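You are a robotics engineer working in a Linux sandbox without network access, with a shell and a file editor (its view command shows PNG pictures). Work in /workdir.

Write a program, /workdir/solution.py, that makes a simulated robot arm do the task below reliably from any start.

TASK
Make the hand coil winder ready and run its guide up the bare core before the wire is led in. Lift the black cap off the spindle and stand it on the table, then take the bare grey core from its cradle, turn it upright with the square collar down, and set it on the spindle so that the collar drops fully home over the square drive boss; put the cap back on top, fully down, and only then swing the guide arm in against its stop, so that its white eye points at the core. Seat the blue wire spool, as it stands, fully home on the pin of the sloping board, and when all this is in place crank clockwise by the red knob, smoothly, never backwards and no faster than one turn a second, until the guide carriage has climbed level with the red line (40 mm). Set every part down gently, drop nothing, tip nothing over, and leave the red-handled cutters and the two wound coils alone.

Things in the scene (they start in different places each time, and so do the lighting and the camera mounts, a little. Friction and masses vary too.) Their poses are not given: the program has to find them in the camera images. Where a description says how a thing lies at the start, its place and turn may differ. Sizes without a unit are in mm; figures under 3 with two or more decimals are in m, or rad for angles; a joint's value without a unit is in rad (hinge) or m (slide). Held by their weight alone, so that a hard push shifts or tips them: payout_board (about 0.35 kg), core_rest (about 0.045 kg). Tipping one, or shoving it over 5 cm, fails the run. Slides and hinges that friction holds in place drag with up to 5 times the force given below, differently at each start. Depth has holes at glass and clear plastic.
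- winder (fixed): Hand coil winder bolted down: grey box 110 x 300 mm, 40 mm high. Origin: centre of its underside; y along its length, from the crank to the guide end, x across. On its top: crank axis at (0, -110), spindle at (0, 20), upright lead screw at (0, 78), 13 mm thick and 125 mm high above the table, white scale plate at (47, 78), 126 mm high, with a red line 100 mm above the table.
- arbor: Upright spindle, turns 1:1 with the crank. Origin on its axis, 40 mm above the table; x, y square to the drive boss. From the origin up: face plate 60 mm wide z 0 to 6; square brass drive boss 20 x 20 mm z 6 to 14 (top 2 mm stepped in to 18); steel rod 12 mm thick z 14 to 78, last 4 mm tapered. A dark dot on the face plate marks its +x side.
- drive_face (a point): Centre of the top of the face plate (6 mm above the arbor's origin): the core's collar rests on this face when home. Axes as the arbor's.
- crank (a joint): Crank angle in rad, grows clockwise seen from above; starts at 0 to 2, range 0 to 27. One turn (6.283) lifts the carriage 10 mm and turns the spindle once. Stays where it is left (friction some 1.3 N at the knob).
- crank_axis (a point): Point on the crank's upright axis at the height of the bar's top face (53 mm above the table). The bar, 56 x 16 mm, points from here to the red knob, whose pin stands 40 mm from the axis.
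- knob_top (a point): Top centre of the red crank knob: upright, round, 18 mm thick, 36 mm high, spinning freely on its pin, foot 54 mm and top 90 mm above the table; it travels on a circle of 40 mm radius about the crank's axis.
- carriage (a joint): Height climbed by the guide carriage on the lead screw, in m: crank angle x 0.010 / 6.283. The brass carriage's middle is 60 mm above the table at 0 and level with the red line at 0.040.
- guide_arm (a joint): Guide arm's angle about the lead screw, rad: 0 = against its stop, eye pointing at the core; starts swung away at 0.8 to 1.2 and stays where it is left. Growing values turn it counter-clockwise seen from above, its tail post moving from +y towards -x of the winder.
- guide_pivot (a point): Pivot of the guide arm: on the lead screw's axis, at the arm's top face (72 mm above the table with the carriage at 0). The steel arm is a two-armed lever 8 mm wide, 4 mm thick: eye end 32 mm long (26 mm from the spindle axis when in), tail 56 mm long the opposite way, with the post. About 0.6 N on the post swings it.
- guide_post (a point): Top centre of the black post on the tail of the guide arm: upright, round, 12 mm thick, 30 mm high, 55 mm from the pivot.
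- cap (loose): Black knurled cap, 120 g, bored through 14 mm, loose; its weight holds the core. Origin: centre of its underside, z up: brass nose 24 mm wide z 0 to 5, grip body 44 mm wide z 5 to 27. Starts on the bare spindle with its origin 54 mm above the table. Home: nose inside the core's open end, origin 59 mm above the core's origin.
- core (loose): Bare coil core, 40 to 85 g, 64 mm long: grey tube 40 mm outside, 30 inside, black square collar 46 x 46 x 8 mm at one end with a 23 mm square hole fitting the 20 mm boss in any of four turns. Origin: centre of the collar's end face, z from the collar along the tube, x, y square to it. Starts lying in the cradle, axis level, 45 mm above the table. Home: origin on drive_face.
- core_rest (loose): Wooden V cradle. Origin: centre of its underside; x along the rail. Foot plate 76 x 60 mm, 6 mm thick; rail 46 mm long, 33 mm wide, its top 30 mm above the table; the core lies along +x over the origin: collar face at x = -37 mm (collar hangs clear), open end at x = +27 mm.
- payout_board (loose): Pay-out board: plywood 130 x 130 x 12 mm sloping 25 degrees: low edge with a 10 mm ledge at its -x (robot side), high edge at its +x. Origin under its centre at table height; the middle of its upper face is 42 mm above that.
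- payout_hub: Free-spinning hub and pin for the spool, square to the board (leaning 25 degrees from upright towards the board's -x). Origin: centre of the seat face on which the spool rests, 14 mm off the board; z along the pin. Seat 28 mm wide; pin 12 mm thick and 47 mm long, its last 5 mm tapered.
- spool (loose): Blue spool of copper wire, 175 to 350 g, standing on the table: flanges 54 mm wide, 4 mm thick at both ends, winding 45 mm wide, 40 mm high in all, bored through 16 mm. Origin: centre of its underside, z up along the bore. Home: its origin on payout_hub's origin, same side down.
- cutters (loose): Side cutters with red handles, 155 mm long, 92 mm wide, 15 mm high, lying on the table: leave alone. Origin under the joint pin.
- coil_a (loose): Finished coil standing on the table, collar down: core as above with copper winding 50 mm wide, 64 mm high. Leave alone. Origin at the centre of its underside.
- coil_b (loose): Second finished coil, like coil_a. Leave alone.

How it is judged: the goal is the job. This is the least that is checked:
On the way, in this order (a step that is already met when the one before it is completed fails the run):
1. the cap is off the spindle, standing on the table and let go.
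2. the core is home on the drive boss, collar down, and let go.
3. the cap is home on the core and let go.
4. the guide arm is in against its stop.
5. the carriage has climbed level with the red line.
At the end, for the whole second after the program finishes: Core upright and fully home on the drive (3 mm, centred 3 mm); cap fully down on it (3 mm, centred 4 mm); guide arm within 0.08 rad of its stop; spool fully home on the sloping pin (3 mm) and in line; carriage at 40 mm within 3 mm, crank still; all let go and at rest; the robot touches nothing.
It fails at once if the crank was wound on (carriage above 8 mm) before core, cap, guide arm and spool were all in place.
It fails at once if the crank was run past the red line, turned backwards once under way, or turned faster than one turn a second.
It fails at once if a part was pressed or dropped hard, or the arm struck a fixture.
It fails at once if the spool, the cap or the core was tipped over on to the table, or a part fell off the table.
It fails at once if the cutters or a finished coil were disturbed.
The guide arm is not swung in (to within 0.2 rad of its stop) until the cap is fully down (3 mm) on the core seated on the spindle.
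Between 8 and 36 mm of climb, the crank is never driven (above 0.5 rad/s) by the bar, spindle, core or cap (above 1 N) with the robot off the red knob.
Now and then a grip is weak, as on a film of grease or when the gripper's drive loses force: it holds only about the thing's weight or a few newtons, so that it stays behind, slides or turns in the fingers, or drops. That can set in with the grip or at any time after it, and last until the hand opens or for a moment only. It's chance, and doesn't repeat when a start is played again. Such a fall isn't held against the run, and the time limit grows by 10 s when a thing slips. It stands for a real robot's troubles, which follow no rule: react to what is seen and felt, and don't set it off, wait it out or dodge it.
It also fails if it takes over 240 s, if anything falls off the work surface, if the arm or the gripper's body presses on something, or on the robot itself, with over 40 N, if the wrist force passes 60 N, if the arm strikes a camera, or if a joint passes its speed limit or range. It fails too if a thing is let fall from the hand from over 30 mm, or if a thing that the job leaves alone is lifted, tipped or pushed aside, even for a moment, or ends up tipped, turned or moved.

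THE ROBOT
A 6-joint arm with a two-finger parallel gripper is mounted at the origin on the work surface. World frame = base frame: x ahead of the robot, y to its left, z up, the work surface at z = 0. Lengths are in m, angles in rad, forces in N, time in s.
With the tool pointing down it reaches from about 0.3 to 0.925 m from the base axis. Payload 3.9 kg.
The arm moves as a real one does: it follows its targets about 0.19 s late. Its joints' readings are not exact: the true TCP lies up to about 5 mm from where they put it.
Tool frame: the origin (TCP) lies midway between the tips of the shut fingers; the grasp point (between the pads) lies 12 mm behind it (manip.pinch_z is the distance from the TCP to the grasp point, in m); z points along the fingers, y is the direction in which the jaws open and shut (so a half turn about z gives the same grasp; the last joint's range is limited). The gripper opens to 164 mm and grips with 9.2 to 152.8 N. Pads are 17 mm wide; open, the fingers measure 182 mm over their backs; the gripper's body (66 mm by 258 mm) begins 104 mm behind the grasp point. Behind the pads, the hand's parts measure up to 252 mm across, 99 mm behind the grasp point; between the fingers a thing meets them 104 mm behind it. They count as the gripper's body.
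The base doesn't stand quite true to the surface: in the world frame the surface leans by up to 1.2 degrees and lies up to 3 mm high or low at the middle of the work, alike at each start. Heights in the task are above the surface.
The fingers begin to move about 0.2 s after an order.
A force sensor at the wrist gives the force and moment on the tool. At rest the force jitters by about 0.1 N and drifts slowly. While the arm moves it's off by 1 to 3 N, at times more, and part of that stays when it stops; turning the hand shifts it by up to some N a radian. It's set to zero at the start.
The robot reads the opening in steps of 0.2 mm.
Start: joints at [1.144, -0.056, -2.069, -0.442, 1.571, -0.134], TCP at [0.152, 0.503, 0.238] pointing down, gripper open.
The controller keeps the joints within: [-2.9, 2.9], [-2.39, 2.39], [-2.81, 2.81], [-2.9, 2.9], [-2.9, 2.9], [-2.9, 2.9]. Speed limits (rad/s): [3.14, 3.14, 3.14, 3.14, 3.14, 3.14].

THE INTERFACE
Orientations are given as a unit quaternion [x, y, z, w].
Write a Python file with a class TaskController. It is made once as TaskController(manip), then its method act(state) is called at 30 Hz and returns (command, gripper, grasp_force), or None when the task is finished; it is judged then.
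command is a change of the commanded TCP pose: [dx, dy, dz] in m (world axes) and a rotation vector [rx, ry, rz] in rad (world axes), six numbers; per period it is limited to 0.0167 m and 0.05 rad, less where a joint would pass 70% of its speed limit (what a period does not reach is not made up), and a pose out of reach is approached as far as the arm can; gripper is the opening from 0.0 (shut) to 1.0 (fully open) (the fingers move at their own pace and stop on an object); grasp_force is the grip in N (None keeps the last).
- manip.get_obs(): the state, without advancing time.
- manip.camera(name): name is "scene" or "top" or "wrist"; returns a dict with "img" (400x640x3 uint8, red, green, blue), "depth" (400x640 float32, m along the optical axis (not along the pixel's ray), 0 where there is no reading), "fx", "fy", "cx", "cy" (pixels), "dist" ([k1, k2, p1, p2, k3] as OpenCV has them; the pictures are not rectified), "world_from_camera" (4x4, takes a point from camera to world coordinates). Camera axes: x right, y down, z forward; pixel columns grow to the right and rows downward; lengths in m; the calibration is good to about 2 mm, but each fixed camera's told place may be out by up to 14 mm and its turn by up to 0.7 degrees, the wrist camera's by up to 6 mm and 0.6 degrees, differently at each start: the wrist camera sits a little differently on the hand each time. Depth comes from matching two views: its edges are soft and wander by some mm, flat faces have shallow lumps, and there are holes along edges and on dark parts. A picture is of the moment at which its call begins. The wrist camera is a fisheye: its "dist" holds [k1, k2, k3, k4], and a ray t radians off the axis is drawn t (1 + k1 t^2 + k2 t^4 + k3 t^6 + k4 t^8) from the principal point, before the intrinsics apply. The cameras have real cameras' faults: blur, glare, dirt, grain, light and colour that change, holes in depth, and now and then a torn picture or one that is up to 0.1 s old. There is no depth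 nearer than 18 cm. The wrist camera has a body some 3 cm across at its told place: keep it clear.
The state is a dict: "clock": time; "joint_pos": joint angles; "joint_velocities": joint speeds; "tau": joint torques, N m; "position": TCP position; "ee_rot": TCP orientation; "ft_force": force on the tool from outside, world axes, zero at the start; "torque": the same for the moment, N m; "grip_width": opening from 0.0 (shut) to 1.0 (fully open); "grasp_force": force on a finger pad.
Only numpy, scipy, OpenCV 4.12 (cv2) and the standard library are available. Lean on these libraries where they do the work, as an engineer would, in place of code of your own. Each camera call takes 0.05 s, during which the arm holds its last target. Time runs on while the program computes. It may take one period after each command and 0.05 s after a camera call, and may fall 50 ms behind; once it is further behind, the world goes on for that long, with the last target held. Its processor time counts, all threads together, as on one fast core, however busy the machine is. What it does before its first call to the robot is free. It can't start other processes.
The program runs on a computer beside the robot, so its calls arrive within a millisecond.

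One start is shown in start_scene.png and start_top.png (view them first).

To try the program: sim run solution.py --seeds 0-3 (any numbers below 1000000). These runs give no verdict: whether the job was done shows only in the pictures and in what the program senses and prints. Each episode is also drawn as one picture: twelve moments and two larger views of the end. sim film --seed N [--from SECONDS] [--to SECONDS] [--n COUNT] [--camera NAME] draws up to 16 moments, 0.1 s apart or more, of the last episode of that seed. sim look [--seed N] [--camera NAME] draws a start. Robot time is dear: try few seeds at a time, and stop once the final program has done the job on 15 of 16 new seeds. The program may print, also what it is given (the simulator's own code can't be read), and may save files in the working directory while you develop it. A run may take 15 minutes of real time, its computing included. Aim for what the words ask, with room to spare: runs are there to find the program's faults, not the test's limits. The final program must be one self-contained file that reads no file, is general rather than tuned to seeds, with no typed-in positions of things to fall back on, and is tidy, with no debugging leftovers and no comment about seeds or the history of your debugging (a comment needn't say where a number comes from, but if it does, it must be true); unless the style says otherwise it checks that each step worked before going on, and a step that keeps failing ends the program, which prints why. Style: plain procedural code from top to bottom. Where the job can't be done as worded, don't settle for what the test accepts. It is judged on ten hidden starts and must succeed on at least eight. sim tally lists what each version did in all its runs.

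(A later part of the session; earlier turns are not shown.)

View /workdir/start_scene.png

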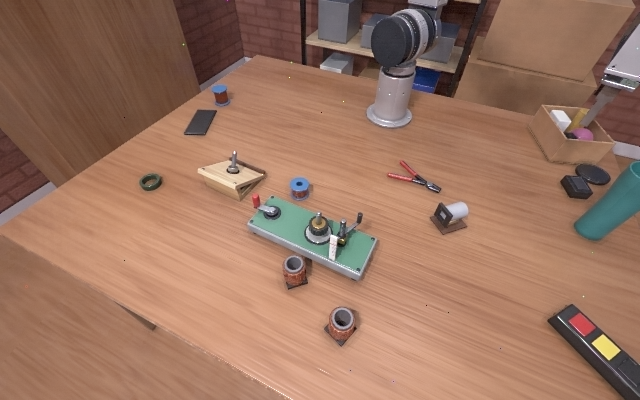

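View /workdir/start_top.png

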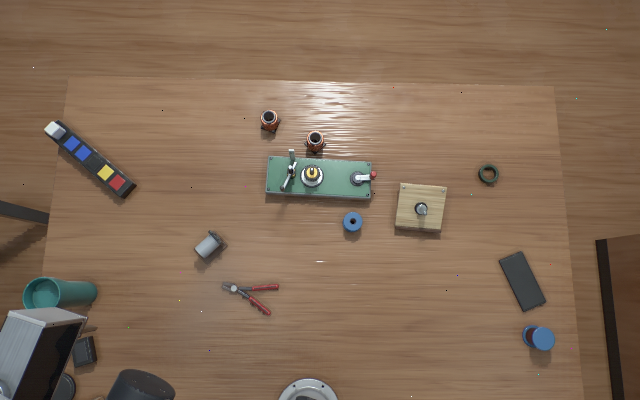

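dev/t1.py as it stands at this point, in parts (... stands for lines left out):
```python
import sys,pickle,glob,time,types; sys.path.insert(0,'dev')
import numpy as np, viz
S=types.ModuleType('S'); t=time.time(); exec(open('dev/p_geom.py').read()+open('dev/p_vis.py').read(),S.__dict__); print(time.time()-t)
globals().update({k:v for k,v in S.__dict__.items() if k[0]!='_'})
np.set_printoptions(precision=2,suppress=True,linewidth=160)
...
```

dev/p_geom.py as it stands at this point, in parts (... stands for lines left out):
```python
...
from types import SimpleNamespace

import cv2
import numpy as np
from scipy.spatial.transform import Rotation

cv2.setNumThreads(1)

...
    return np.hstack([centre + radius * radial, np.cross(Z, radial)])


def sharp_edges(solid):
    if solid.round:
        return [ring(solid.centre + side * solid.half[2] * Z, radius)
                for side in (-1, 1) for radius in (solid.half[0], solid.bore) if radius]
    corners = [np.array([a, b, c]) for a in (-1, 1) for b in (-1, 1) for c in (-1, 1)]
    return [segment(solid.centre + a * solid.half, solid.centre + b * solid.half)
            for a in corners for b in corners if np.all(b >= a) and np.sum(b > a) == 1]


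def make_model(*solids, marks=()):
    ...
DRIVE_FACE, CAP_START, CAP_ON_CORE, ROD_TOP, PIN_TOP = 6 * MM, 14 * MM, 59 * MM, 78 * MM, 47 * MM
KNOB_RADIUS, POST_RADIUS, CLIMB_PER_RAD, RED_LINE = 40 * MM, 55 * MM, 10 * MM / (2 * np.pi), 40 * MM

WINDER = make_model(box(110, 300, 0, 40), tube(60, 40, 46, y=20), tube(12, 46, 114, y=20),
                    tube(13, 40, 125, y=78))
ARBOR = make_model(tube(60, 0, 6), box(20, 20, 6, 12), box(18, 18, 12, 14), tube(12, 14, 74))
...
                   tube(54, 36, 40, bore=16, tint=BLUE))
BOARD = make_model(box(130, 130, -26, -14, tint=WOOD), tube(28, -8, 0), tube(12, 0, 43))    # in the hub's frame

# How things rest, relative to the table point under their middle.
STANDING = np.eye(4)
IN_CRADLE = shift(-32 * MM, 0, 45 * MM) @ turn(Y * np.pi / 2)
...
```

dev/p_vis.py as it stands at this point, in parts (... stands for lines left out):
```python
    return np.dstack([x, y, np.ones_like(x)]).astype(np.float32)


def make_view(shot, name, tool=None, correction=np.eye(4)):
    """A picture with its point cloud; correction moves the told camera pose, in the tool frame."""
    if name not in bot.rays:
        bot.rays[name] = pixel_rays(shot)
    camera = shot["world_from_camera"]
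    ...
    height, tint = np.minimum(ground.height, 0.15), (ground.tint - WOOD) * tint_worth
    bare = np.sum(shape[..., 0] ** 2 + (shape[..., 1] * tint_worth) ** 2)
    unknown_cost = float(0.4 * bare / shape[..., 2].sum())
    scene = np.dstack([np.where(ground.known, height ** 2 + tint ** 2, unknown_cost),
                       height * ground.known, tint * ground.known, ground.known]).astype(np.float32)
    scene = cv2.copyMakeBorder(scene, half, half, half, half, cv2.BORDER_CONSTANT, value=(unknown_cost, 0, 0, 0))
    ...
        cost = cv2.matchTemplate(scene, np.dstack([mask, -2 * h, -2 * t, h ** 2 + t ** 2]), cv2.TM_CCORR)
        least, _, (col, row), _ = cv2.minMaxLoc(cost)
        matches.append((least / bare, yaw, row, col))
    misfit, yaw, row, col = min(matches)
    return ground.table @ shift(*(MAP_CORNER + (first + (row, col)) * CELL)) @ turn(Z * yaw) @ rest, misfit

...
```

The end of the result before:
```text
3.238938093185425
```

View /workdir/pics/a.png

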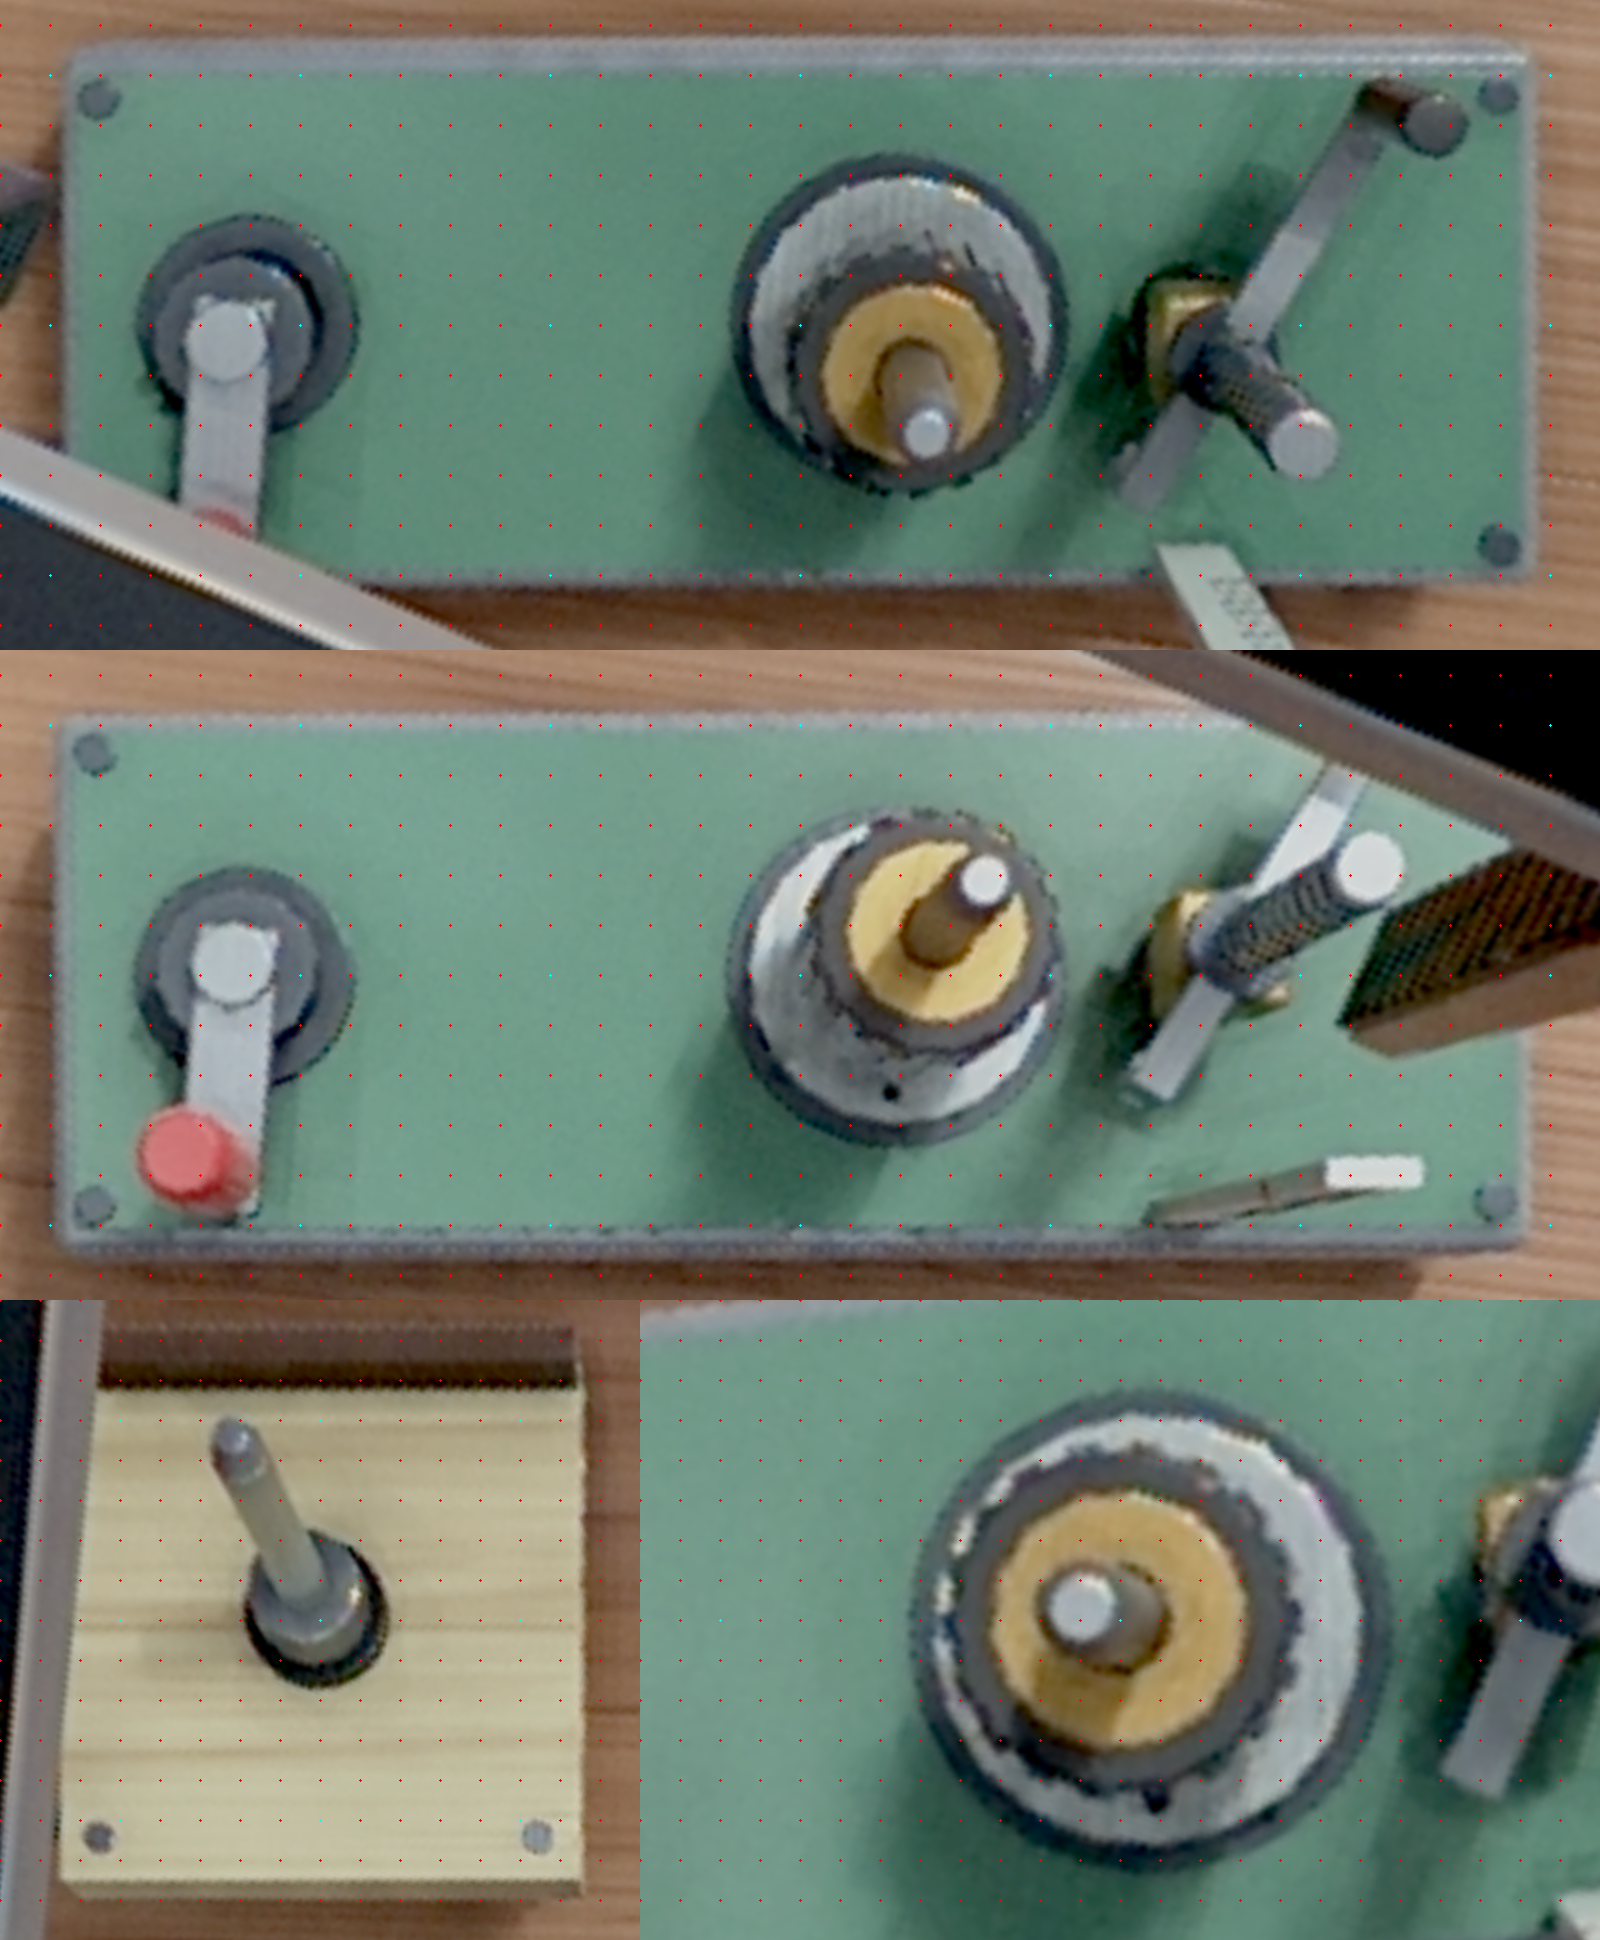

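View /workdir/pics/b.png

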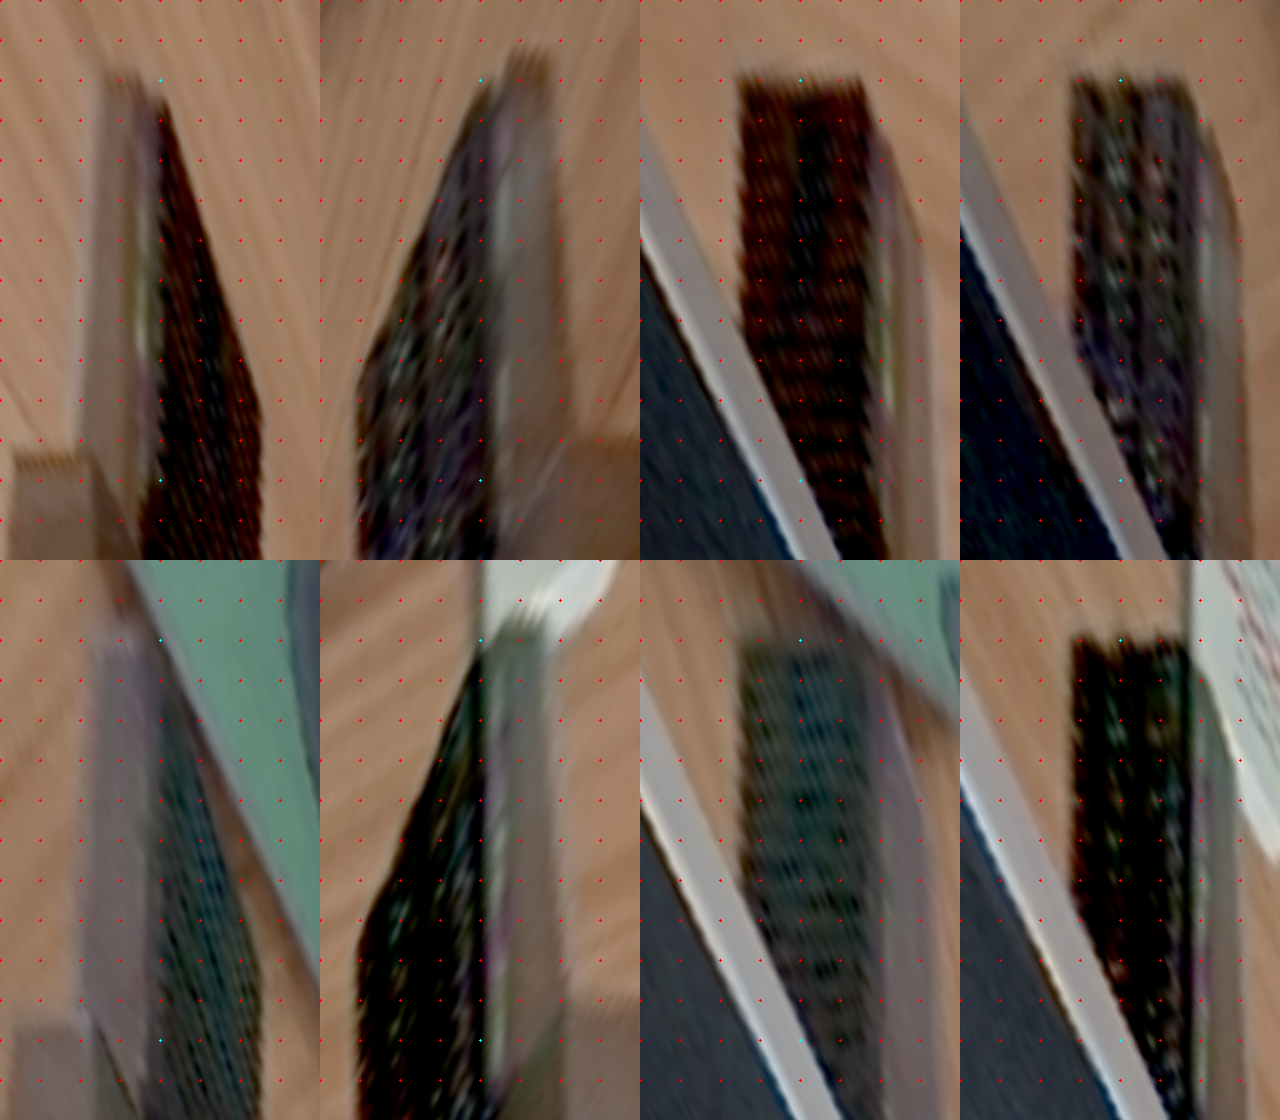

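```bash
cd /workdir; python3 - <<'EOF'
s=open('dev/p_geom.py').read()
s=s.replace("import numpy as np\n","import numpy as np\nfrom scipy import fft\n")
a=s.index("WINDER = make_model"); b=s.index("# How things rest")
s=s[:a]+'''# Sizes that the task does not give (rims, rings, bolts, ledge) were measured in wrist pictures.
WINDER = make_model(
    box(104, 294, 0, 40), tube(60, 40, 46, y=20), tube(12, 46, 114, y=20), tube(13, 72, 125, y=78),
    marks=[*sharp_edges(box(100, 290, 40, 40)), disc(68, 40, y=20), disc(44, 40, y=-110),
           *(disc(8, 40, x, y) for x in (-45, 45) for y in (-140, 140))])
ARBOR = make_model(tube(60, 0, 6), box(20, 20, 6, 12), box(18, 18, 12, 14), tube(12, 14, 74),
                   marks=[disc(68, 0)])
CRANK = make_model(box(56, 16, -5, 0, x=20), tube(18, 1, 37, x=40))
GUIDE = make_model(box(8, 88, -4, 0, y=12), tube(12, 0, 30, y=55))
CAP = make_model(tube(24, 0, 5, bore=14), tube(44, 5, 27, bore=14), marks=[disc(32, 27)])
CORE = make_model(box(46, 46, 0, 8), tube(40, 8, 64, bore=30))
SPOOL = make_model(tube(54, 0, 4, bore=16, tint=BLUE), tube(45, 4, 36, bore=16, tint=WOOD),
                   tube(54, 36, 40, bore=16, tint=BLUE))
BOARD = make_model(         # in the hub's frame
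    box(130, 130, -26, -14, tint=WOOD), box(8, 130, -14, -4, x=-61, tint=WOOD), tube(28, -8, 0), tube(12, 0, 43),
    marks=[disc(36, -14), disc(8, -14, 54, -55), disc(8, -14, 54, 55)])
OPEN_FINGERS = make_model(box(17, 9, -46, 0, y=-86.5), box(17, 9, -46, 0, y=86.5))

'''+s[b:]
s=s.replace('''def sharp_edges(solid):''','''def disc(width, z, x=0, y=0):
    return ring(np.array([x, y, z]) * MM, width * MM / 2)


def sharp_edges(solid):''')
s=s.replace('''    corners = [np.array([a, b, c]) for a in (-1, 1) for b in (-1, 1) for c in (-1, 1)]
    return [segment(solid.centre + a * solid.half, solid.centre + b * solid.half)
            for a in corners for b in corners if np.all(b >= a) and np.sum(b > a) == 1]
''','''    corners = np.unique([solid.centre + solid.half * (a, b, c)
                         for a in (-1, 1) for b in (-1, 1) for c in (-1, 1)], axis=0)
    return [segment(a, b) for a in corners for b in corners if np.all(b >= a) and np.sum(b > a) == 1]
''')
open('dev/p_geom.py','w').write(s)
s=open('dev/p_vis.py').read()
a=s.index("    scene = np.dstack([np.where"); b=s.index("    misfit, yaw, row, col")
s=s[:a]+'''    scene = np.stack([np.where(ground.known, height ** 2 + tint ** 2, unknown_cost) - unknown_cost,
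                      height * ground.known, tint * ground.known, ground.known]).astype(np.float32)
    scene = np.pad(scene, ((0, 0), (half, half), (half, half)))
    first = np.zeros(2, int)
    if near is not None:
        middle = np.rint((apply(inv(ground.table), near)[:2] - MAP_CORNER) / CELL).astype(int)
        middle = np.clip(middle, 0, np.array(MAP_SHAPE) - 1)
        first, last = np.maximum(middle - int(within / CELL), 0), middle + int(within / CELL) + size
        scene = scene[:, first[0]:last[0], first[1]:last[1]]
    padded = [fft.next_fast_len(n, real=True) for n in scene.shape[1:]]
    spectrum, matches = fft.rfft2(scene, padded), []
    for yaw in turns:       # the squared difference, expanded into four correlations
        turned = cv2.warpAffine(shape, cv2.getRotationMatrix2D((half, half), np.degrees(yaw), 1), (size, size))
        h, t, mask = turned[..., 0], turned[..., 1] * tint_worth, turned[..., 2]
        pattern = fft.rfft2(np.stack([mask, -2 * h, -2 * t, h ** 2 + t ** 2]), padded)
        cost = fft.irfft2(np.sum(spectrum * pattern.conj(), axis=0), padded)
        least, _, (col, row), _ = cv2.minMaxLoc(cost[:scene.shape[1] - size + 1, :scene.shape[2] - size + 1])
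        matches.append((least / bare + 0.4, yaw, row, col))
'''+s[b:]
s=s.replace('''def make_view(shot, name, tool=None, correction=np.eye(4)):
    """A picture with its point cloud; correction moves the told camera pose, in the tool frame."""
''','''def photograph(name):
    """The median of three pictures, which removes most holes, grain and torn frames."""
    shots = [bot.manip.camera(name) for _ in range(3)]
    a, b, c = (shot["img"] for shot in shots)
    image = np.maximum(np.minimum(a, b), np.minimum(np.maximum(a, b), c))
    low, middle, high = np.sort([shot["depth"] for shot in shots], axis=0)
    depth = np.where(low > 0, middle, np.where(middle > 0, (middle + high) / 2, high))
    return {**shots[-1], "img": image, "depth": depth}


def make_view(shot, name, tool=None, correction=np.eye(4)):
    """A picture with its point cloud; correction moves the told camera pose, in the tool frame."""
''')
open('dev/p_vis.py','w').write(s)
EOF
cat > dev/p_move.py <<'EOF'

# ---------------------------------------------------------------- motion

FULL_OPENING = 164 * MM
TRAVEL_HEIGHT = 0.18        # of the TCP: what it holds then clears everything on the winder
GIVE = 0.4 * MM             # m/s that the hand yields per newton of side force


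def tool_pose(state):
    pose = shift(*state["position"])
    pose[:3, :3] = Rotation.from_quat(state["ee_rot"]).as_matrix()
    return pose


def jaw_gap():
    return bot.state["grip_width"] * FULL_OPENING


def command(target):
    change = np.r_[target[:3, 3] - bot.target[:3, 3], rotvec_between(bot.target, target)]
    bot.target = target
    yield change


def pause(seconds):
    for _ in range(round(seconds / DT)):
        yield np.zeros(6)


def settle():
    yield from pause(0.3)
    for _ in range(45):
        if np.abs(bot.state["joint_velocities"]).max() < 0.005:
            break
        yield np.zeros(6)


def ease(share):
    return (1 - np.cos(np.pi * np.clip(share, 0, 1))) / 2


def move(goal, speed=0.25):
    """A straight move; the hand turns the way round that keeps the joints in range."""
    start = bot.target
    q_start, q_goal = bot.state["joint_pos"] if joints_for(start) is None else joints_for(start), joints_for(goal)
    if q_goal is None:
        raise StepFailed(f"the pose at {np.round(goal[:3, 3], 3)} is out of reach")
    swing = np.linalg.norm(rotvec_between(start, goal))
    by_joints = np.abs(q_goal - q_start).max() > 0.5

    def pose_at(share):
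        pose = (hand_attitude(q_start + share * (q_goal - q_start)) if by_joints
                else turn(share * rotvec_between(start, goal)) @ start)
        pose[:3, 3] = start[:3, 3] + share * (goal[:3, 3] - start[:3, 3])
        return pose

    length = distance(start, goal)
    seconds = max(np.pi / 2 * max(length / speed, swing / 1.1, np.abs(q_goal - q_start).max() / 1.1),
                  2.2 * np.sqrt(length), 0.2)
    count = int(np.ceil(seconds / DT))
    for i in range(1, count):
        yield from command(pose_at(ease(i / count)))
    yield from command(goal)


def at_height(pose, z):
    return shift(z=z - pose[2, 3]) @ pose


def travel(goal, speed=0.35):
    """Up to a safe height, across and down."""
    height = max(TRAVEL_HEIGHT, goal[2, 3])
    if bot.target[2, 3] < TRAVEL_HEIGHT - 5 * MM:
        yield from move(at_height(bot.target, TRAVEL_HEIGHT), speed)
    yield from move(at_height(goal, height), speed)
    if height > goal[2, 3]:
        yield from move(goal, speed)


def resting_force():
    yield from settle()
    readings = []
    for _ in range(6):
        readings.append(bot.state["ft_force"])
        yield np.zeros(6)
    return np.mean(readings, axis=0)


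def give_way(force):
    """The step that yields to the part of a force that stands out of the sensor's noise."""
    return GIVE * DT * unit(force) * np.clip(np.linalg.norm(force) - 0.7, 0, 10)


def slide(direction, length, speed, limit, zero):
    """Moves along direction, yielding sideways, until it has gone length or meets limit newtons.
    The arm lags, so on contact the target is drawn back to where the hand is.  Returns whether
    it met something."""
    gone, pace, pressing = 0.0, 0.0, 0
    for i in range(int(length / speed / DT) + 200):
        force = bot.state["ft_force"] - zero
        pressing = pressing + 1 if -force @ direction > limit else 0
        if pressing >= 2:
            lead = (bot.target[:3, 3] - bot.state["position"]) @ direction
            yield from command(shift(*(-direction * lead)) @ bot.target)
            return True
        if gone >= length and np.abs(bot.state["joint_velocities"]).max() < 0.01 + speed:
            break
        pace = min(pace + 0.2 * DT, speed, np.sqrt(0.3 * (length - gone)) + 1e-3)
        advance = 0.0 if pressing else min(pace * DT, length - gone)
        gone += advance
        step = direction * advance + give_way(force - (force @ direction) * direction)
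        yield from command(shift(*step) @ bot.target)
    return False


def open_jaws(gap):
    bot.gap = gap
    for i in range(60):
        yield np.zeros(6)
        if abs(jaw_gap() - gap) < 1.5 * MM:
            break


def close_jaws(width, squeeze, zero):
    """Grips lightly, lets the hand centre itself, then grips fully.  Returns whether the jaws
    stopped at the expected width."""
    bot.gap, bot.squeeze = 0.0, 10.0
    for i in range(30):
        if i == 16:
            bot.squeeze = squeeze
        yield from command(shift(*give_way(bot.state["ft_force"] - zero)) @ bot.target)
    return abs(jaw_gap() - width) < 4 * MM


def look():
    """A wrist view, taken with the hand at rest and touching nothing."""
    yield from settle()
    shot = photograph("wrist")
    bot.target = tool_pose(bot.manip.get_obs())
    return make_view(shot, "wrist", bot.target, bot.correction)

EOF
cat > dev/p_task.py <<'EOF'

# ---------------------------------------------------------------- finding things

FULL_TURN = np.radians(np.arange(0, 360, 15))
DOWN = turn(X * np.pi)      # turns a frame on an upright thing into a tool frame above it
TRIES = 4


def note(text):
    print(f"{bot.state['clock']:6.1f} s  {text}")


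def hand_above(pose, height, back=0.0):
    """The hand pointing down pose's axis, jaws across the winder; back moves it away from the
    camera's side, which brings the place into full view."""
    return frame(pose[:3, 3] + height * pose[:3, 2], -pose[:3, 2], bot.facing) @ shift(x=-back)


def fit_near(view, model, rest, guess, free):
    """The pose of a thing resting within a few cm of guess, or None."""
    ground, base = height_map(view), guess @ inv(rest)
    turns = [0.0] if 5 not in free else yaw_in(ground.table, base) + np.radians(np.arange(-15, 16, 3))
    pose = refine(view, model, search(ground, model, rest, turns, base[:3, 3], 45 * MM)[0], free)
    return pose if is_there(view, model, pose) else None


def fit_fixture(view, model, guess, name, free=(0, 1, 2, 3, 4, 5)):
    pose = refine(view, model, refine(view, model, guess, free), free)
    if not is_there(view, model, pose):
        raise StepFailed(f"the {name} is not where it was")
    return pose


def fit_arm(view, model, mount, angles, name):
    """The crank or the guide arm, found by trying angles about its mount."""
    return fit_fixture(view, model, likeliest(view, model, [mount @ turn(Z * a) for a in angles]), name, LEVEL)


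def on_fingers(points):
    x, y, z = apply(inv(bot.target), points).T
    return (np.abs(x) < 12 * MM) & (np.abs(y) > jaw_gap() / 2 - 1.5 * MM) & (z < 4 * MM)


def fit_held(view, model, expected, free=(0, 1, 2, 4)):
    """The held thing's pose in the tool frame, or None if it is gone.  It may have slid between
    the pads or pivoted about the jaws' axis."""
    pinch = shift(z=-bot.manip.pinch_z)
    pose = refine(view, model, view.tool @ expected, free, on_fingers)
    if not is_there(view, model, pose):
        sag = view.tool[:3, :3].T @ -Z * (1, 0, 1)
        guesses = [view.tool @ shift(*(sag * s * MM)) @ pinch @ turn(Y * a) @ inv(pinch) @ expected
                   for s in range(0, 25, 4) for a in np.radians(np.arange(-80, 81, 8))]
        pose = refine(view, model, likeliest(view, model, guesses, 4 * MM), free, on_fingers)
    return inv(view.tool) @ pose if jaw_gap() > 15 * MM and is_there(view, model, pose) else None


def calibrate_wrist_camera(views):
    """The views differ by a turn of the last joint only.  The table must lie alike in both, which
    gives the camera's tilt; the open fingers then give its place."""
    normals = [table_in(view)[:3, 2] for view in views]
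    effect = [np.cross(view.tool[:3, :2].T, normal).T for view, normal in zip(views, normals)]
    tilt = np.linalg.lstsq(effect[0] - effect[1], normals[1] - normals[0], rcond=None)[0]
    correction, errors = turn([*tilt, 0]), []
    for view in views:
        view = make_view(view.shot, "wrist", view.tool, correction)
        guesses = [view.tool @ shift(x * MM, y * MM) for x in range(-8, 9, 2) for y in range(-8, 9, 2)]
        fingers = fit_fixture(view, OPEN_FINGERS, likeliest(view, OPEN_FINGERS, guesses, 5 * MM), "hand", LEVEL)
        error = inv(view.tool) @ fingers
        errors.append([*error[:3, 3], yaw_in(np.eye(4), error)])
    error = np.mean(errors, axis=0)
    bot.correction = inv(shift(*error[:3]) @ turn(Z * error[3])) @ correction


def clear_spot(grounds, wanted):
    """The point of bare table nearest to wanted that leaves room for the fingers."""
    known = np.any([ground.known > 0 for ground in grounds], axis=0).astype(np.uint8)
    taken = np.any([cv2.medianBlur(ground.height.copy(), 3) > 4 * MM for ground in grounds], axis=0)
    bare = cv2.morphologyEx(known, cv2.MORPH_CLOSE, np.ones((5, 5), np.uint8)) & ~taken
    room = cv2.distanceTransform(bare.astype(np.uint8), cv2.DIST_L2, 5) * CELL
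    spots = MAP_CORNER + np.argwhere(room > 55 * MM) * CELL
    if not len(spots):
        raise StepFailed("there is no clear place on the table")
    return grounds[0].table @ shift(*spots[np.argmin(np.linalg.norm(spots - wanted[:2], axis=1))])


def survey():
    """Finds the parts from above, calibrates the wrist camera and measures the winder."""
    ground = height_map(make_view(photograph("top"), "top"))
    scene = SimpleNamespace()
    for name, model, rest, turns in [("winder", WINDER, STANDING, np.radians(np.arange(0, 360, 6))),
                                     ("core", CORE, IN_CRADLE, FULL_TURN), ("spool", SPOOL, STANDING, [0.0]),
                                     ("hub", BOARD, SLOPING, FULL_TURN)]:
        pose, misfit = search(ground, model, rest, turns)
        if misfit > 0.5:
            raise StepFailed(f"the top camera does not see the {name}")
        setattr(scene, name, pose)
    bot.facing = -scene.winder[:3, 1]
    across = hand_above(scene.winder @ shift(-70 * MM, 60 * MM), 0.2)
    views = []
    for pose in (across @ turn(-Z * np.pi / 2), across):
        yield from travel(pose)
        views.append((yield from look()))
    calibrate_wrist_camera(views)
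    views = [make_view(view.shot, "wrist", view.tool, bot.correction) for view in views]
    winder = fit_near(views[0], WINDER, STANDING, scene.winder, LEVEL)
    if winder is None:
        raise StepFailed("the wrist camera does not see the winder")
    top_camera_error = shift(*(winder[:3, 3] - scene.winder[:3, 3]))
    scene.core, scene.spool, scene.hub = (top_camera_error @ pose for pose in (scene.core, scene.spool, scene.hub))
    scene.winder, bot.facing = winder, -winder[:3, 1]
    scene.crank = fit_arm(views[0], CRANK, winder @ CRANK_AT, np.arange(-2.4, 0.4, 0.06), "crank")
    scene.cap = winder @ SPINDLE_AT @ shift(z=CAP_START)
    scene.parking = clear_spot([height_map(view) for view in views], apply(winder, np.array([-0.12, 0.04, 0])))
    return scene


# ---------------------------------------------------------------- handling

def squared_to_hand(pose):
    """A round thing's pose, turned about its axis to face the way the hand does."""
    return frame(pose[:3, 3], pose[:3, 2], bot.facing)


def grasp(grip, width, squeeze, clearance=6 * MM):
    """Advances the open fingers along their length to grip, and closes them."""
    bot.gap = width + 2 * clearance
    approach = (grip[:3, 3] - bot.target[:3, 3]) @ grip[:3, 2]
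    yield from move(grip @ shift(z=-approach))
    yield from open_jaws(bot.gap)
    zero = yield from resting_force()
    if (yield from slide(grip[:3, 2], approach - 5 * MM, 0.05, 5.0, zero)):
        return None
    if (yield from slide(grip[:3, 2], 5 * MM, 0.01, 2.5, zero)):
        yield from move(bot.target @ shift(z=-MM))
    zero = yield from resting_force()
    return zero if (yield from close_jaws(width, squeeze, zero)) else None


def lower_onto(goal, held, speed=0.025):
    """Lowers the held thing along goal's axis until it bears on something.  Returns how far
    above goal it stopped, or None if it met nothing."""
    axis = goal[:3, 2]

    def height(tool):
        return ((tool @ held)[:3, 3] - goal[:3, 3]) @ axis

    zero = yield from resting_force()
    met = yield from slide(-axis, max(height(bot.target) - 3 * MM, 0), speed, 3.0, zero)
    if not met:
        met = yield from slide(-axis, 7 * MM, 0.004, 2.5, zero)
    yield from pause(0.3)
    return height(tool_pose(bot.state)) if met else None


def let_go(back_off, clearance=5 * MM):
    yield from open_jaws(jaw_gap() + 2 * clearance)
    yield from move(bot.target @ shift(z=-back_off), 0.12)


def pick_upright(model, pose, tip_height, width, squeeze, lift):
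    """Takes a round, upright thing from above and raises it along its axis."""
    pose = squared_to_hand(pose)
    grip = hand_above(pose, tip_height)
    zero = yield from grasp(grip, width, squeeze)
    if zero is None:
        return None
    yield from slide(pose[:3, 2], lift, 0.04, 10.0, zero)
    return fit_held((yield from look()), model, inv(grip) @ pose)


def park_cap(scene):
    yield from travel(hand_above(scene.cap, 85 * MM, 10 * MM))
    view = yield from look()
    scene.winder = fit_fixture(view, WINDER, scene.winder, "winder", LEVEL)
    scene.cap = fit_fixture(view, CAP, scene.winder @ SPINDLE_AT @ shift(z=CAP_START), "cap", (0, 1, 2))
    held = yield from pick_upright(CAP, scene.cap, 6 * MM, 44 * MM, 30.0, 75 * MM)
    if held is None:
        raise StepFailed("lost the cap")
    goal = squared_to_hand(scene.parking)
    yield from move(goal @ shift(z=0.13) @ inv(held))
    yield from move(goal @ shift(z=15 * MM) @ inv(held))
    view = yield from look()
    held = fit_held(view, CAP, held)
    if held is None:
        raise StepFailed("lost the cap")
    gap = yield from lower_onto(goal, held)
    note(f"cap gap {gap}")
    yield from let_go(60 * MM)
    view = yield from look()
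    scene.cap = fit_near(view, CAP, STANDING, goal, (0, 1, 2))
    if scene.cap is None:
        raise StepFailed("the cap is not standing")
    yield from travel(hand_above(scene.winder @ SPINDLE_AT, 0.11, 50 * MM))
    view = yield from look()
    scene.winder = fit_fixture(view, WINDER, scene.winder, "winder", LEVEL)
    scene.boss = yaw_in(scene.winder, fit_fixture(
        view, ARBOR, scene.winder @ SPINDLE_AT @ turn(Z * yaw_in(scene.winder, scene.crank)), "spindle", LEVEL))
    note(f"boss {scene.boss} crank {yaw_in(scene.winder, scene.crank)}")


def core_grip(core, lean):
    """The tool pose that holds the core's tube with the fingers at lean to its axis, pointing
    at the collar, and the camera on the collar's side."""
    return core @ shift(z=42 * MM) @ turn(Y * (np.pi - lean)) @ shift(z=bot.manip.pinch_z)


def seat_core(scene):
    lying = frame(scene.core[:3, 3], scene.core[:3, 2], -Z)
    yield from travel(core_grip(lying, np.pi / 4) @ shift(-35 * MM, 0, -80 * MM))
    scene.core = fit_near((yield from look()), CORE, IN_CRADLE, scene.core, range(6))
    if scene.core is None:
        raise StepFailed("no core")
    grip = core_grip(frame(scene.core[:3, 3], scene.core[:3, 2], -Z), np.pi / 4)
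    yield from move(grip @ shift(z=-50 * MM))
    scene.core = fit_fixture((yield from look()), CORE, scene.core, "core")
    grip = core_grip(frame(scene.core[:3, 3], scene.core[:3, 2], -Z), np.pi / 4)
    zero = yield from grasp(grip, 40 * MM, 40.0)
    if zero is None:
        raise StepFailed("missed core")
    yield from slide(Z, 25 * MM, 0.04, 10.0, zero)
    held = fit_held((yield from look()), CORE, inv(grip) @ scene.core, (0, 1, 2, 4, 5))
    if held is None:
        raise StepFailed("lost the core")
    lean_to = scene.winder[:3, :3] @ np.array([-0.26, -0.97, 0])
    quarter = max((k for k in np.arange(4) * np.pi / 2 + scene.boss
                   if joints_for(scene.winder @ SPINDLE_AT @ turn(Z * k) @ inv(held)) is not None),
                  key=lambda k: -(scene.winder @ turn(Z * k) @ inv(held))[:3, 2] @ lean_to)
    yield from travel(scene.winder @ SPINDLE_AT @ turn(Z * quarter) @ shift(z=ROD_TOP + 18 * MM) @ inv(held))
    view = yield from look()
    held = fit_held(view, CORE, held, (0, 1, 2, 4, 5))
    if held is None:
        raise StepFailed("lost the core")
    winder = fit_fixture(view, WINDER, scene.winder, "winder")
    arbor = fit_fixture(view, ARBOR, winder @ SPINDLE_AT @ turn(Z * quarter), "spindle", (0, 1, 2))
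    goal = arbor @ shift(z=DRIVE_FACE)
    yield from move(goal @ shift(z=ROD_TOP) @ inv(held))
    zero = yield from resting_force()
    yield from slide(-goal[:3, 2], ROD_TOP - 18 * MM, 0.04, 3.0, zero)
    view = yield from look()
    held = fit_held(view, CORE, held, (0, 1, 2, 4, 5))
    if held is None:
        raise StepFailed("lost the core")
    arbor = fit_fixture(view, ARBOR, arbor, "spindle", (0, 1, 2))
    goal = arbor @ shift(z=DRIVE_FACE)
    yield from move(goal @ shift(z=12 * MM) @ inv(held))
    gap = yield from lower_onto(goal, held, 0.006)
    note(f"core gap {gap}")
    if gap is None or gap > 2.5 * MM:
        raise StepFailed("core not home")
    yield from let_go(50 * MM, 3 * MM)
    view = yield from look()
    scene.core = fit_fixture(view, CORE, goal, "core")


def replace_cap(scene):
    yield from travel(hand_above(scene.cap, 60 * MM, 10 * MM))
    scene.cap = fit_near((yield from look()), CAP, STANDING, scene.cap, (0, 1, 2))
    held = yield from pick_upright(CAP, scene.cap, 6 * MM, 44 * MM, 30.0, 10 * MM)
    if held is None:
        raise StepFailed("lost the cap")
    goal = squared_to_hand(scene.winder @ SPINDLE_AT @ shift(z=DRIVE_FACE + CAP_ON_CORE))
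    yield from move(at_height(bot.target, goal[2, 3] + 40 * MM))
    yield from move(goal @ shift(-45 * MM, 0, 32 * MM) @ inv(held))
    view = yield from look()
    held = fit_held(view, CAP, held)
    if held is None:
        raise StepFailed("lost the cap")
    scene.winder = fit_fixture(view, WINDER, scene.winder, "winder", LEVEL)
    goal = squared_to_hand(scene.winder @ SPINDLE_AT @ shift(z=DRIVE_FACE + CAP_ON_CORE))
    yield from move(goal @ shift(z=28 * MM) @ inv(held))
    yield from move(goal @ shift(z=16 * MM) @ inv(held))
    gap = yield from lower_onto(goal, held, 0.006)
    note(f"cap gap {gap}")
    if gap is None or gap > 2.5 * MM:
        raise StepFailed("cap not home")
    yield from let_go(45 * MM)
    scene.cap = fit_fixture((yield from look()), CAP, goal, "cap", (0, 1, 2))


def swing_guide_in(scene):
    def astride(angle, height):
        return pivot @ turn(Z * angle) @ shift(0, POST_RADIUS, height) @ turn(-Z * np.pi / 2) @ DOWN

    pivot = scene.winder @ GUIDE_AT
    bot.gap = 30 * MM
    yield from travel(astride(0.5, 85 * MM) @ shift(x=-20 * MM))
    view = yield from look()
    scene.winder = fit_fixture(view, WINDER, scene.winder, "winder", LEVEL)
    arm = fit_arm(view, GUIDE, scene.winder @ GUIDE_AT @ shift(z=1.5 * MM), np.arange(-0.1, 1.4, 0.04), "guide arm")
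    angle = yaw_in(scene.winder, arm)
    pivot = arm @ turn(-Z * angle)
    yield from move(astride(angle, 45 * MM))
    zero = yield from resting_force()
    if (yield from slide(-pivot[:3, 2], 35 * MM, 0.04, 3.0, zero)):
        raise StepFailed("hit the post")
    slack = (jaw_gap() / 2 - 6 * MM) / POST_RADIUS
    while angle > -slack - 0.08:
        angle -= (0.5 if angle > 0.15 - slack else 0.08) * DT
        yield from command(astride(angle, 10 * MM))
        if abs((bot.state["ft_force"] - zero) @ bot.target[:3, 1]) > 5.0:
            break
    note(f"guide stopped at {angle + slack}")
    yield from move(astride(angle + slack / 2, 10 * MM))
    yield from move(astride(angle + slack / 2, 70 * MM))
    view = yield from look()
    scene.winder = fit_fixture(view, WINDER, scene.winder, "winder", LEVEL)
    arm = fit_arm(view, GUIDE, pivot, np.arange(-0.1, 1.4, 0.04), "guide arm")
    note(f"guide at {yaw_in(scene.winder, arm)}")


def seat_spool(scene):
    bot.gap = 70 * MM
    yield from travel(hand_above(scene.spool, 90 * MM, 25 * MM))
    scene.spool = fit_near((yield from look()), SPOOL, STANDING, scene.spool, (0, 1, 2))
    yield from move(hand_above(scene.spool, 52 * MM))
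    scene.spool = fit_fixture((yield from look()), SPOOL, scene.spool, "spool", (0, 1, 2))
    held = yield from pick_upright(SPOOL, scene.spool, 1.5 * MM, 54 * MM, 50.0, 10 * MM)
    if held is None:
        raise StepFailed("lost the spool")
    above = squared_to_hand(scene.hub) @ shift(-50 * MM, 0, PIN_TOP + 25 * MM) @ inv(held)
    yield from move(at_height(bot.target, above[2, 3]))
    yield from move(above)
    view = yield from look()
    held = fit_held(view, SPOOL, held)
    if held is None:
        raise StepFailed("lost the spool")
    scene.hub = fit_near(view, BOARD, SLOPING, scene.hub, range(6))
    goal = squared_to_hand(scene.hub)
    yield from move(goal @ shift(z=PIN_TOP + 15 * MM) @ inv(held))
    yield from move(goal @ shift(z=PIN_TOP + 3 * MM) @ inv(held))
    gap = yield from lower_onto(goal, held, 0.012)
    note(f"spool gap {gap}")
    if gap is None or gap > 2.5 * MM:
        raise StepFailed("spool not home")
    yield from let_go(65 * MM)
    view = yield from look()
    scene.hub = fit_fixture(view, BOARD, scene.hub, "board")
    scene.spool = fit_fixture(view, SPOOL, goal, "spool", (0, 1, 2))


def wind(scene):
    bot.gap = 34 * MM
    yield from travel(hand_above(scene.winder @ CRANK_AT, 85 * MM, 50 * MM))
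    view = yield from look()
    scene.winder = fit_fixture(view, WINDER, scene.winder, "winder", LEVEL)
    crank = fit_arm(view, CRANK, scene.winder @ CRANK_AT, np.arange(0, 2 * np.pi, 0.06), "crank")
    start = 1.0 + wrap(-yaw_in(scene.winder, crank) - 1.0)
    knob = crank @ shift(KNOB_RADIUS)
    yield from move(hand_above(knob, 50 * MM))
    zero = yield from grasp(hand_above(knob, 17 * MM), 18 * MM, 30.0)
    if zero is None:
        raise StepFailed("missed the knob")
    axis = crank[:3, 2]
    arm = apply(crank, X * KNOB_RADIUS) - crank[:3, 3]
    left, rate = RED_LINE / CLIMB_PER_RAD - start, 0.0
    while left > 0:
        rate = min(rate + 1.5 * DT, 1.8, np.sqrt(2 * 1.5 * left) + 0.02)
        left -= rate * DT
        new_arm = turn(-axis * rate * DT)[:3, :3] @ arm
        force = bot.state["ft_force"] - zero
        outward = unit(turn(axis * rate * 0.19)[:3, :3] @ arm)
        side = (force @ outward) * outward + (force @ axis) * axis
        yield from command(shift(*(new_arm - arm + give_way(side))) @ bot.target)
        arm = new_arm
        if np.linalg.norm(force) > 25 or jaw_gap() < 14 * MM:
            note("crank trouble")
            break
    yield from settle()
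    yield from let_go(50 * MM)
    yield from travel(hand_above(scene.winder @ GUIDE_AT, 0.11, 10 * MM))
    view = yield from look()
    scene.winder = fit_fixture(view, WINDER, scene.winder, "winder", LEVEL)
    mounts = [scene.winder @ GUIDE_AT @ shift(z=z * MM) for z in range(0, 46, 2)]
    arm = fit_fixture(view, GUIDE, likeliest(view, GUIDE, mounts), "guide arm", LEVEL)
    note(f"carriage {(inv(scene.winder @ GUIDE_AT) @ arm)[2, 3]}")


def job():
    try:
        scene = yield from survey()
        for step in (park_cap, seat_core, replace_cap, swing_guide_in, seat_spool, wind):
            yield from step(scene)
            note(f"{step.__name__} done")
    except StepFailed as reason:
        note(f"stopped: {reason}")


class TaskController:
    def __init__(self, manip):
        bot.manip, bot.rays, bot.correction = manip, {}, np.eye(4)
        bot.gap, bot.squeeze, bot.target = FULL_OPENING, 30.0, None
        self.commands = job()

    def act(self, state):
        bot.state = state
        if bot.target is None:
            bot.target = tool_pose(state)
        change = next(self.commands, None)
        return None if change is None else (change, bot.gap / FULL_OPENING, bot.squeeze)
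EOF
cat > dev/footer.py <<'EOF'

# ======== dev recorder
import pickle as _pk, time as _tm, traceback as _tb, sys as _sys
_L=dict(log=[],shots=[],fits=[],notes=[])
_photo=photograph
def photograph(name):
    s=_photo(name); _L['shots'].append((name,dict(bot.manip.get_obs()),s)); s['_i']=len(_L['shots'])-1; return s
_refine=refine
def refine(view,model,pose,*a,**k):
    out=_refine(view,model,pose,*a,**k)
    nm=[n for n,v in globals().items() if v is model][0]
    _L['fits'].append((view.shot['_i'],nm,pose,out,view.camera,view.tool,bot.state['clock'])); return out
_note=note
def note(t): _L['notes'].append((bot.state['clock'],t)); _note(t)
_TC=TaskController
class TaskController(_TC):
    def act(self,state):
        try: r=_TC.act(self,state)
        except Exception: print(_tb.format_exc()); r=None
        names=[]; g=self.commands
        while g is not None and getattr(g,'gi_frame',None) is not None: names.append(g.gi_code.co_name); g=g.gi_yieldfrom
        _L['log'].append((dict(state),bot.target.copy(),bot.gap,bot.squeeze,'/'.join(names[1:])))
        if r is None or len(_L['log'])%450==0:
            if not hasattr(self,'f'): self.f='/workdir/data/r_%d_%d'%(_tm.time(),int(abs(_L['shots'][0][2]['world_from_camera'][0,3])*1e6))
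            new=_L['shots'][getattr(self,'n',0):]; self.n=len(_L['shots'])
            with open(self.f+'.shots','ab') as f: _pk.dump(new,f)
            _L['corr']=bot.correction
            _pk.dump({k:v for k,v in _L.items() if k!='shots'},open(self.f+'.pkl','wb'))
            if r is None: print('saved',self.f)
        return r
EOF
cat > dev/build.sh <<'EOF'
cd /workdir; cat dev/p_geom.py dev/p_vis.py dev/p_move.py dev/p_task.py > solution.py; cat solution.py dev/footer.py > dev/run.py
EOF
sh dev/build.sh
cat > dev/t3.py <<'EOF'
import sys,pickle,glob,time,types; sys.path.insert(0,'dev'); sys.path.insert(0,'.')
import numpy as np, viz, solution as S
from solution import *
np.set_printoptions(precision=2,suppress=True,linewidth=160)
bot.rays={}
log,shots=pickle.load(open(sorted(glob.glob('data/p1_*'))[0],'rb'))
g=height_map(make_view(shots[0][3],'top')); P={}
for nm,m,rest,turns in [('w',WINDER,STANDING,np.radians(np.arange(0,360,6))),('c',CORE,IN_CRADLE,FULL_TURN),('s',SPOOL,STANDING,[0]),('b',BOARD,SLOPING,FULL_TURN)]:
    t=time.time(); p,mis=search(g,m,rest,turns); P[nm]=p; print(nm,p[:3,3]*1000,np.degrees(yaw_in(np.eye(4),p@inv(rest))),mis,time.time()-t)
print('tall', [(tuple(MAP_CORNER+np.array([i,j])*CELL),g.height[i,j]) for i in range(40,120,10) for j in range(470,520,10) if g.height[i,j]>.05])
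V=lambda i,c=np.eye(4):make_view(shots[i][3],'wrist',tool_pose(shots[i][2]),c)
for a,b in [(13,14),(12,13),(12,14)]:
    t=time.time(); calibrate_wrist_camera([V(a),V(b)]); print(bot.correction[:3,3]*1000,np.degrees(rotvec_between(np.eye(4),bot.correction)),time.time()-t)
    for i in (6,11,12,13,14):
        v=V(i,bot.correction); w=fit_near(v,WINDER,STANDING,P['w'],LEVEL); cap=refine(v,CAP,w@SPINDLE_AT@shift(z=CAP_START),(0,1,2))
        print('   ',i,(w@SPINDLE_AT)[:3,3]*1000,'%.2f'%np.degrees(yaw_in(np.eye(4),w)),(inv(w)@cap)[:3,3]*1000,support(v,OPEN_FINGERS,v.tool),(inv(v.tool)@refine(v,OPEN_FINGERS,v.tool,LEVEL))[:3,3]*1000)
EOF
python3 dev/t3.py
```

```text
w [612.5   77.5   -5.13] 6.000411046717924 0.15354875 1.2801499366760254
c [436.14 334.69  41.  ] 120.00005171703634 0.17108087 0.36670947074890137
s [490.  -70.   -5.1] 0.0004036468844803807 0.12891498 0.03507637977600098
b [ 451.75 -287.62   49.21] 0.0004036468844803726 0.13845053 0.4934961795806885
tall [((np.float64(0.275), np.float64(0.6)), np.float32(0.19294702)), ((np.float64(0.275), np.float64(0.6250000000000001)), np.float32(0.17106295)), ((np.float64(0.3), np.float64(0.6)), np.float32(0.12943101)), ((np.float64(0.3), np.float64(0.6250000000000001)), np.float32(0.16630505))]
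[1.91 5.64 8.36] [-0.13  0.11  0.25] 0.419370174407959
    6 [622.74  81.33  37.14] 7.51 [-0.21 20.06 54.2 ] (np.float64(0.4294294294294294), np.float64(0.0)) [-0.09  0.01 -1.37]
    11 [622.6   81.43  36.79] 7.52 [-0.18 20.03 54.15] (np.float64(0.4594594594594595), np.float64(0.0)) [ 0.03 -0.11 -0.79]
    12 [623.12  81.68  36.75] 7.51 [-0.68 19.93 54.1 ] (np.float64(0.4894894894894895), np.float64(0.0)) [-0.25 -0.09 -0.21]
    13 [622.4   81.68  36.63] 7.67 [ 0.23 20.33 54.31] (np.float64(0.46846846846846846), np.float64(0.0)) [ 0.    0.08 -0.6 ]
    14 [622.76  82.11  36.74] 7.48 [-0.15 19.82 54.14] (np.float64(0.46846846846846846), np.float64(0.003003003003003003)) [-0.02 -0.1  -0.39]
[2.03 5.66 8.06] [-0.14  0.11  0.28] 0.26125645637512207
    6 [622.89  81.42  37.46] 7.45 [-0.19 20.06 54.18] (np.float64(0.45645645645645644), np.float64(0.0)) [ 0.03  0.02 -1.58]
    11 [622.72  81.52  37.07] 7.50 [-0.17 20.02 54.2 ] (np.float64(0.45345345345345345), np.float64(0.0)) [ 0.15 -0.1  -1.08]
    12 [623.04  81.76  36.98] 7.47 [-0.7  19.91 54.19] (np.float64(0.5045045045045045), np.float64(0.0)) [-0.14 -0.08 -0.51]
    13 [622.53  81.78  36.96] 7.67 [ 0.16 20.32 54.3 ] (np.float64(0.46846846846846846), np.float64(0.0)) [ 0.12  0.09 -0.83]
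    14 [622.87  82.05  37.01] 7.44 [-0.12 19.81 54.15] (np.float64(0.45345345345345345), np.float64(0.0)) [ 0.1  -0.08 -0.65]
[2.05 5.74 7.99] [-0.14  0.12  0.25] 0.4267430305480957
    6 [622.9   81.42  37.58] 7.47 [-0.2  20.06 54.14] (np.float64(0.4457831325301205), np.float64(0.0)) [ 0.04  0.1  -1.65]
    11 [622.75  81.53  37.12] 7.50 [-0.18 20.03 54.21] (np.float64(0.463855421686747), np.float64(0.0)) [ 0.16 -0.02 -1.12]
    12 [623.02  81.83  37.07] 7.50 [-0.71 19.95 54.15] (np.float64(0.5120481927710844), np.float64(0.0)) [-0.13  0.   -0.58]
    13 [622.57  81.8   37.03] 7.72 [ 0.2  20.34 54.3 ] (np.float64(0.4789156626506024), np.float64(0.0)) [ 0.13  0.17 -0.9 ]
    14 [622.85  81.98  37.12] 7.44 [-0.11 19.75 54.13] (np.float64(0.4759036144578313), np.float64(0.0030120481927710845)) [ 0.1   0.   -0.75]
```

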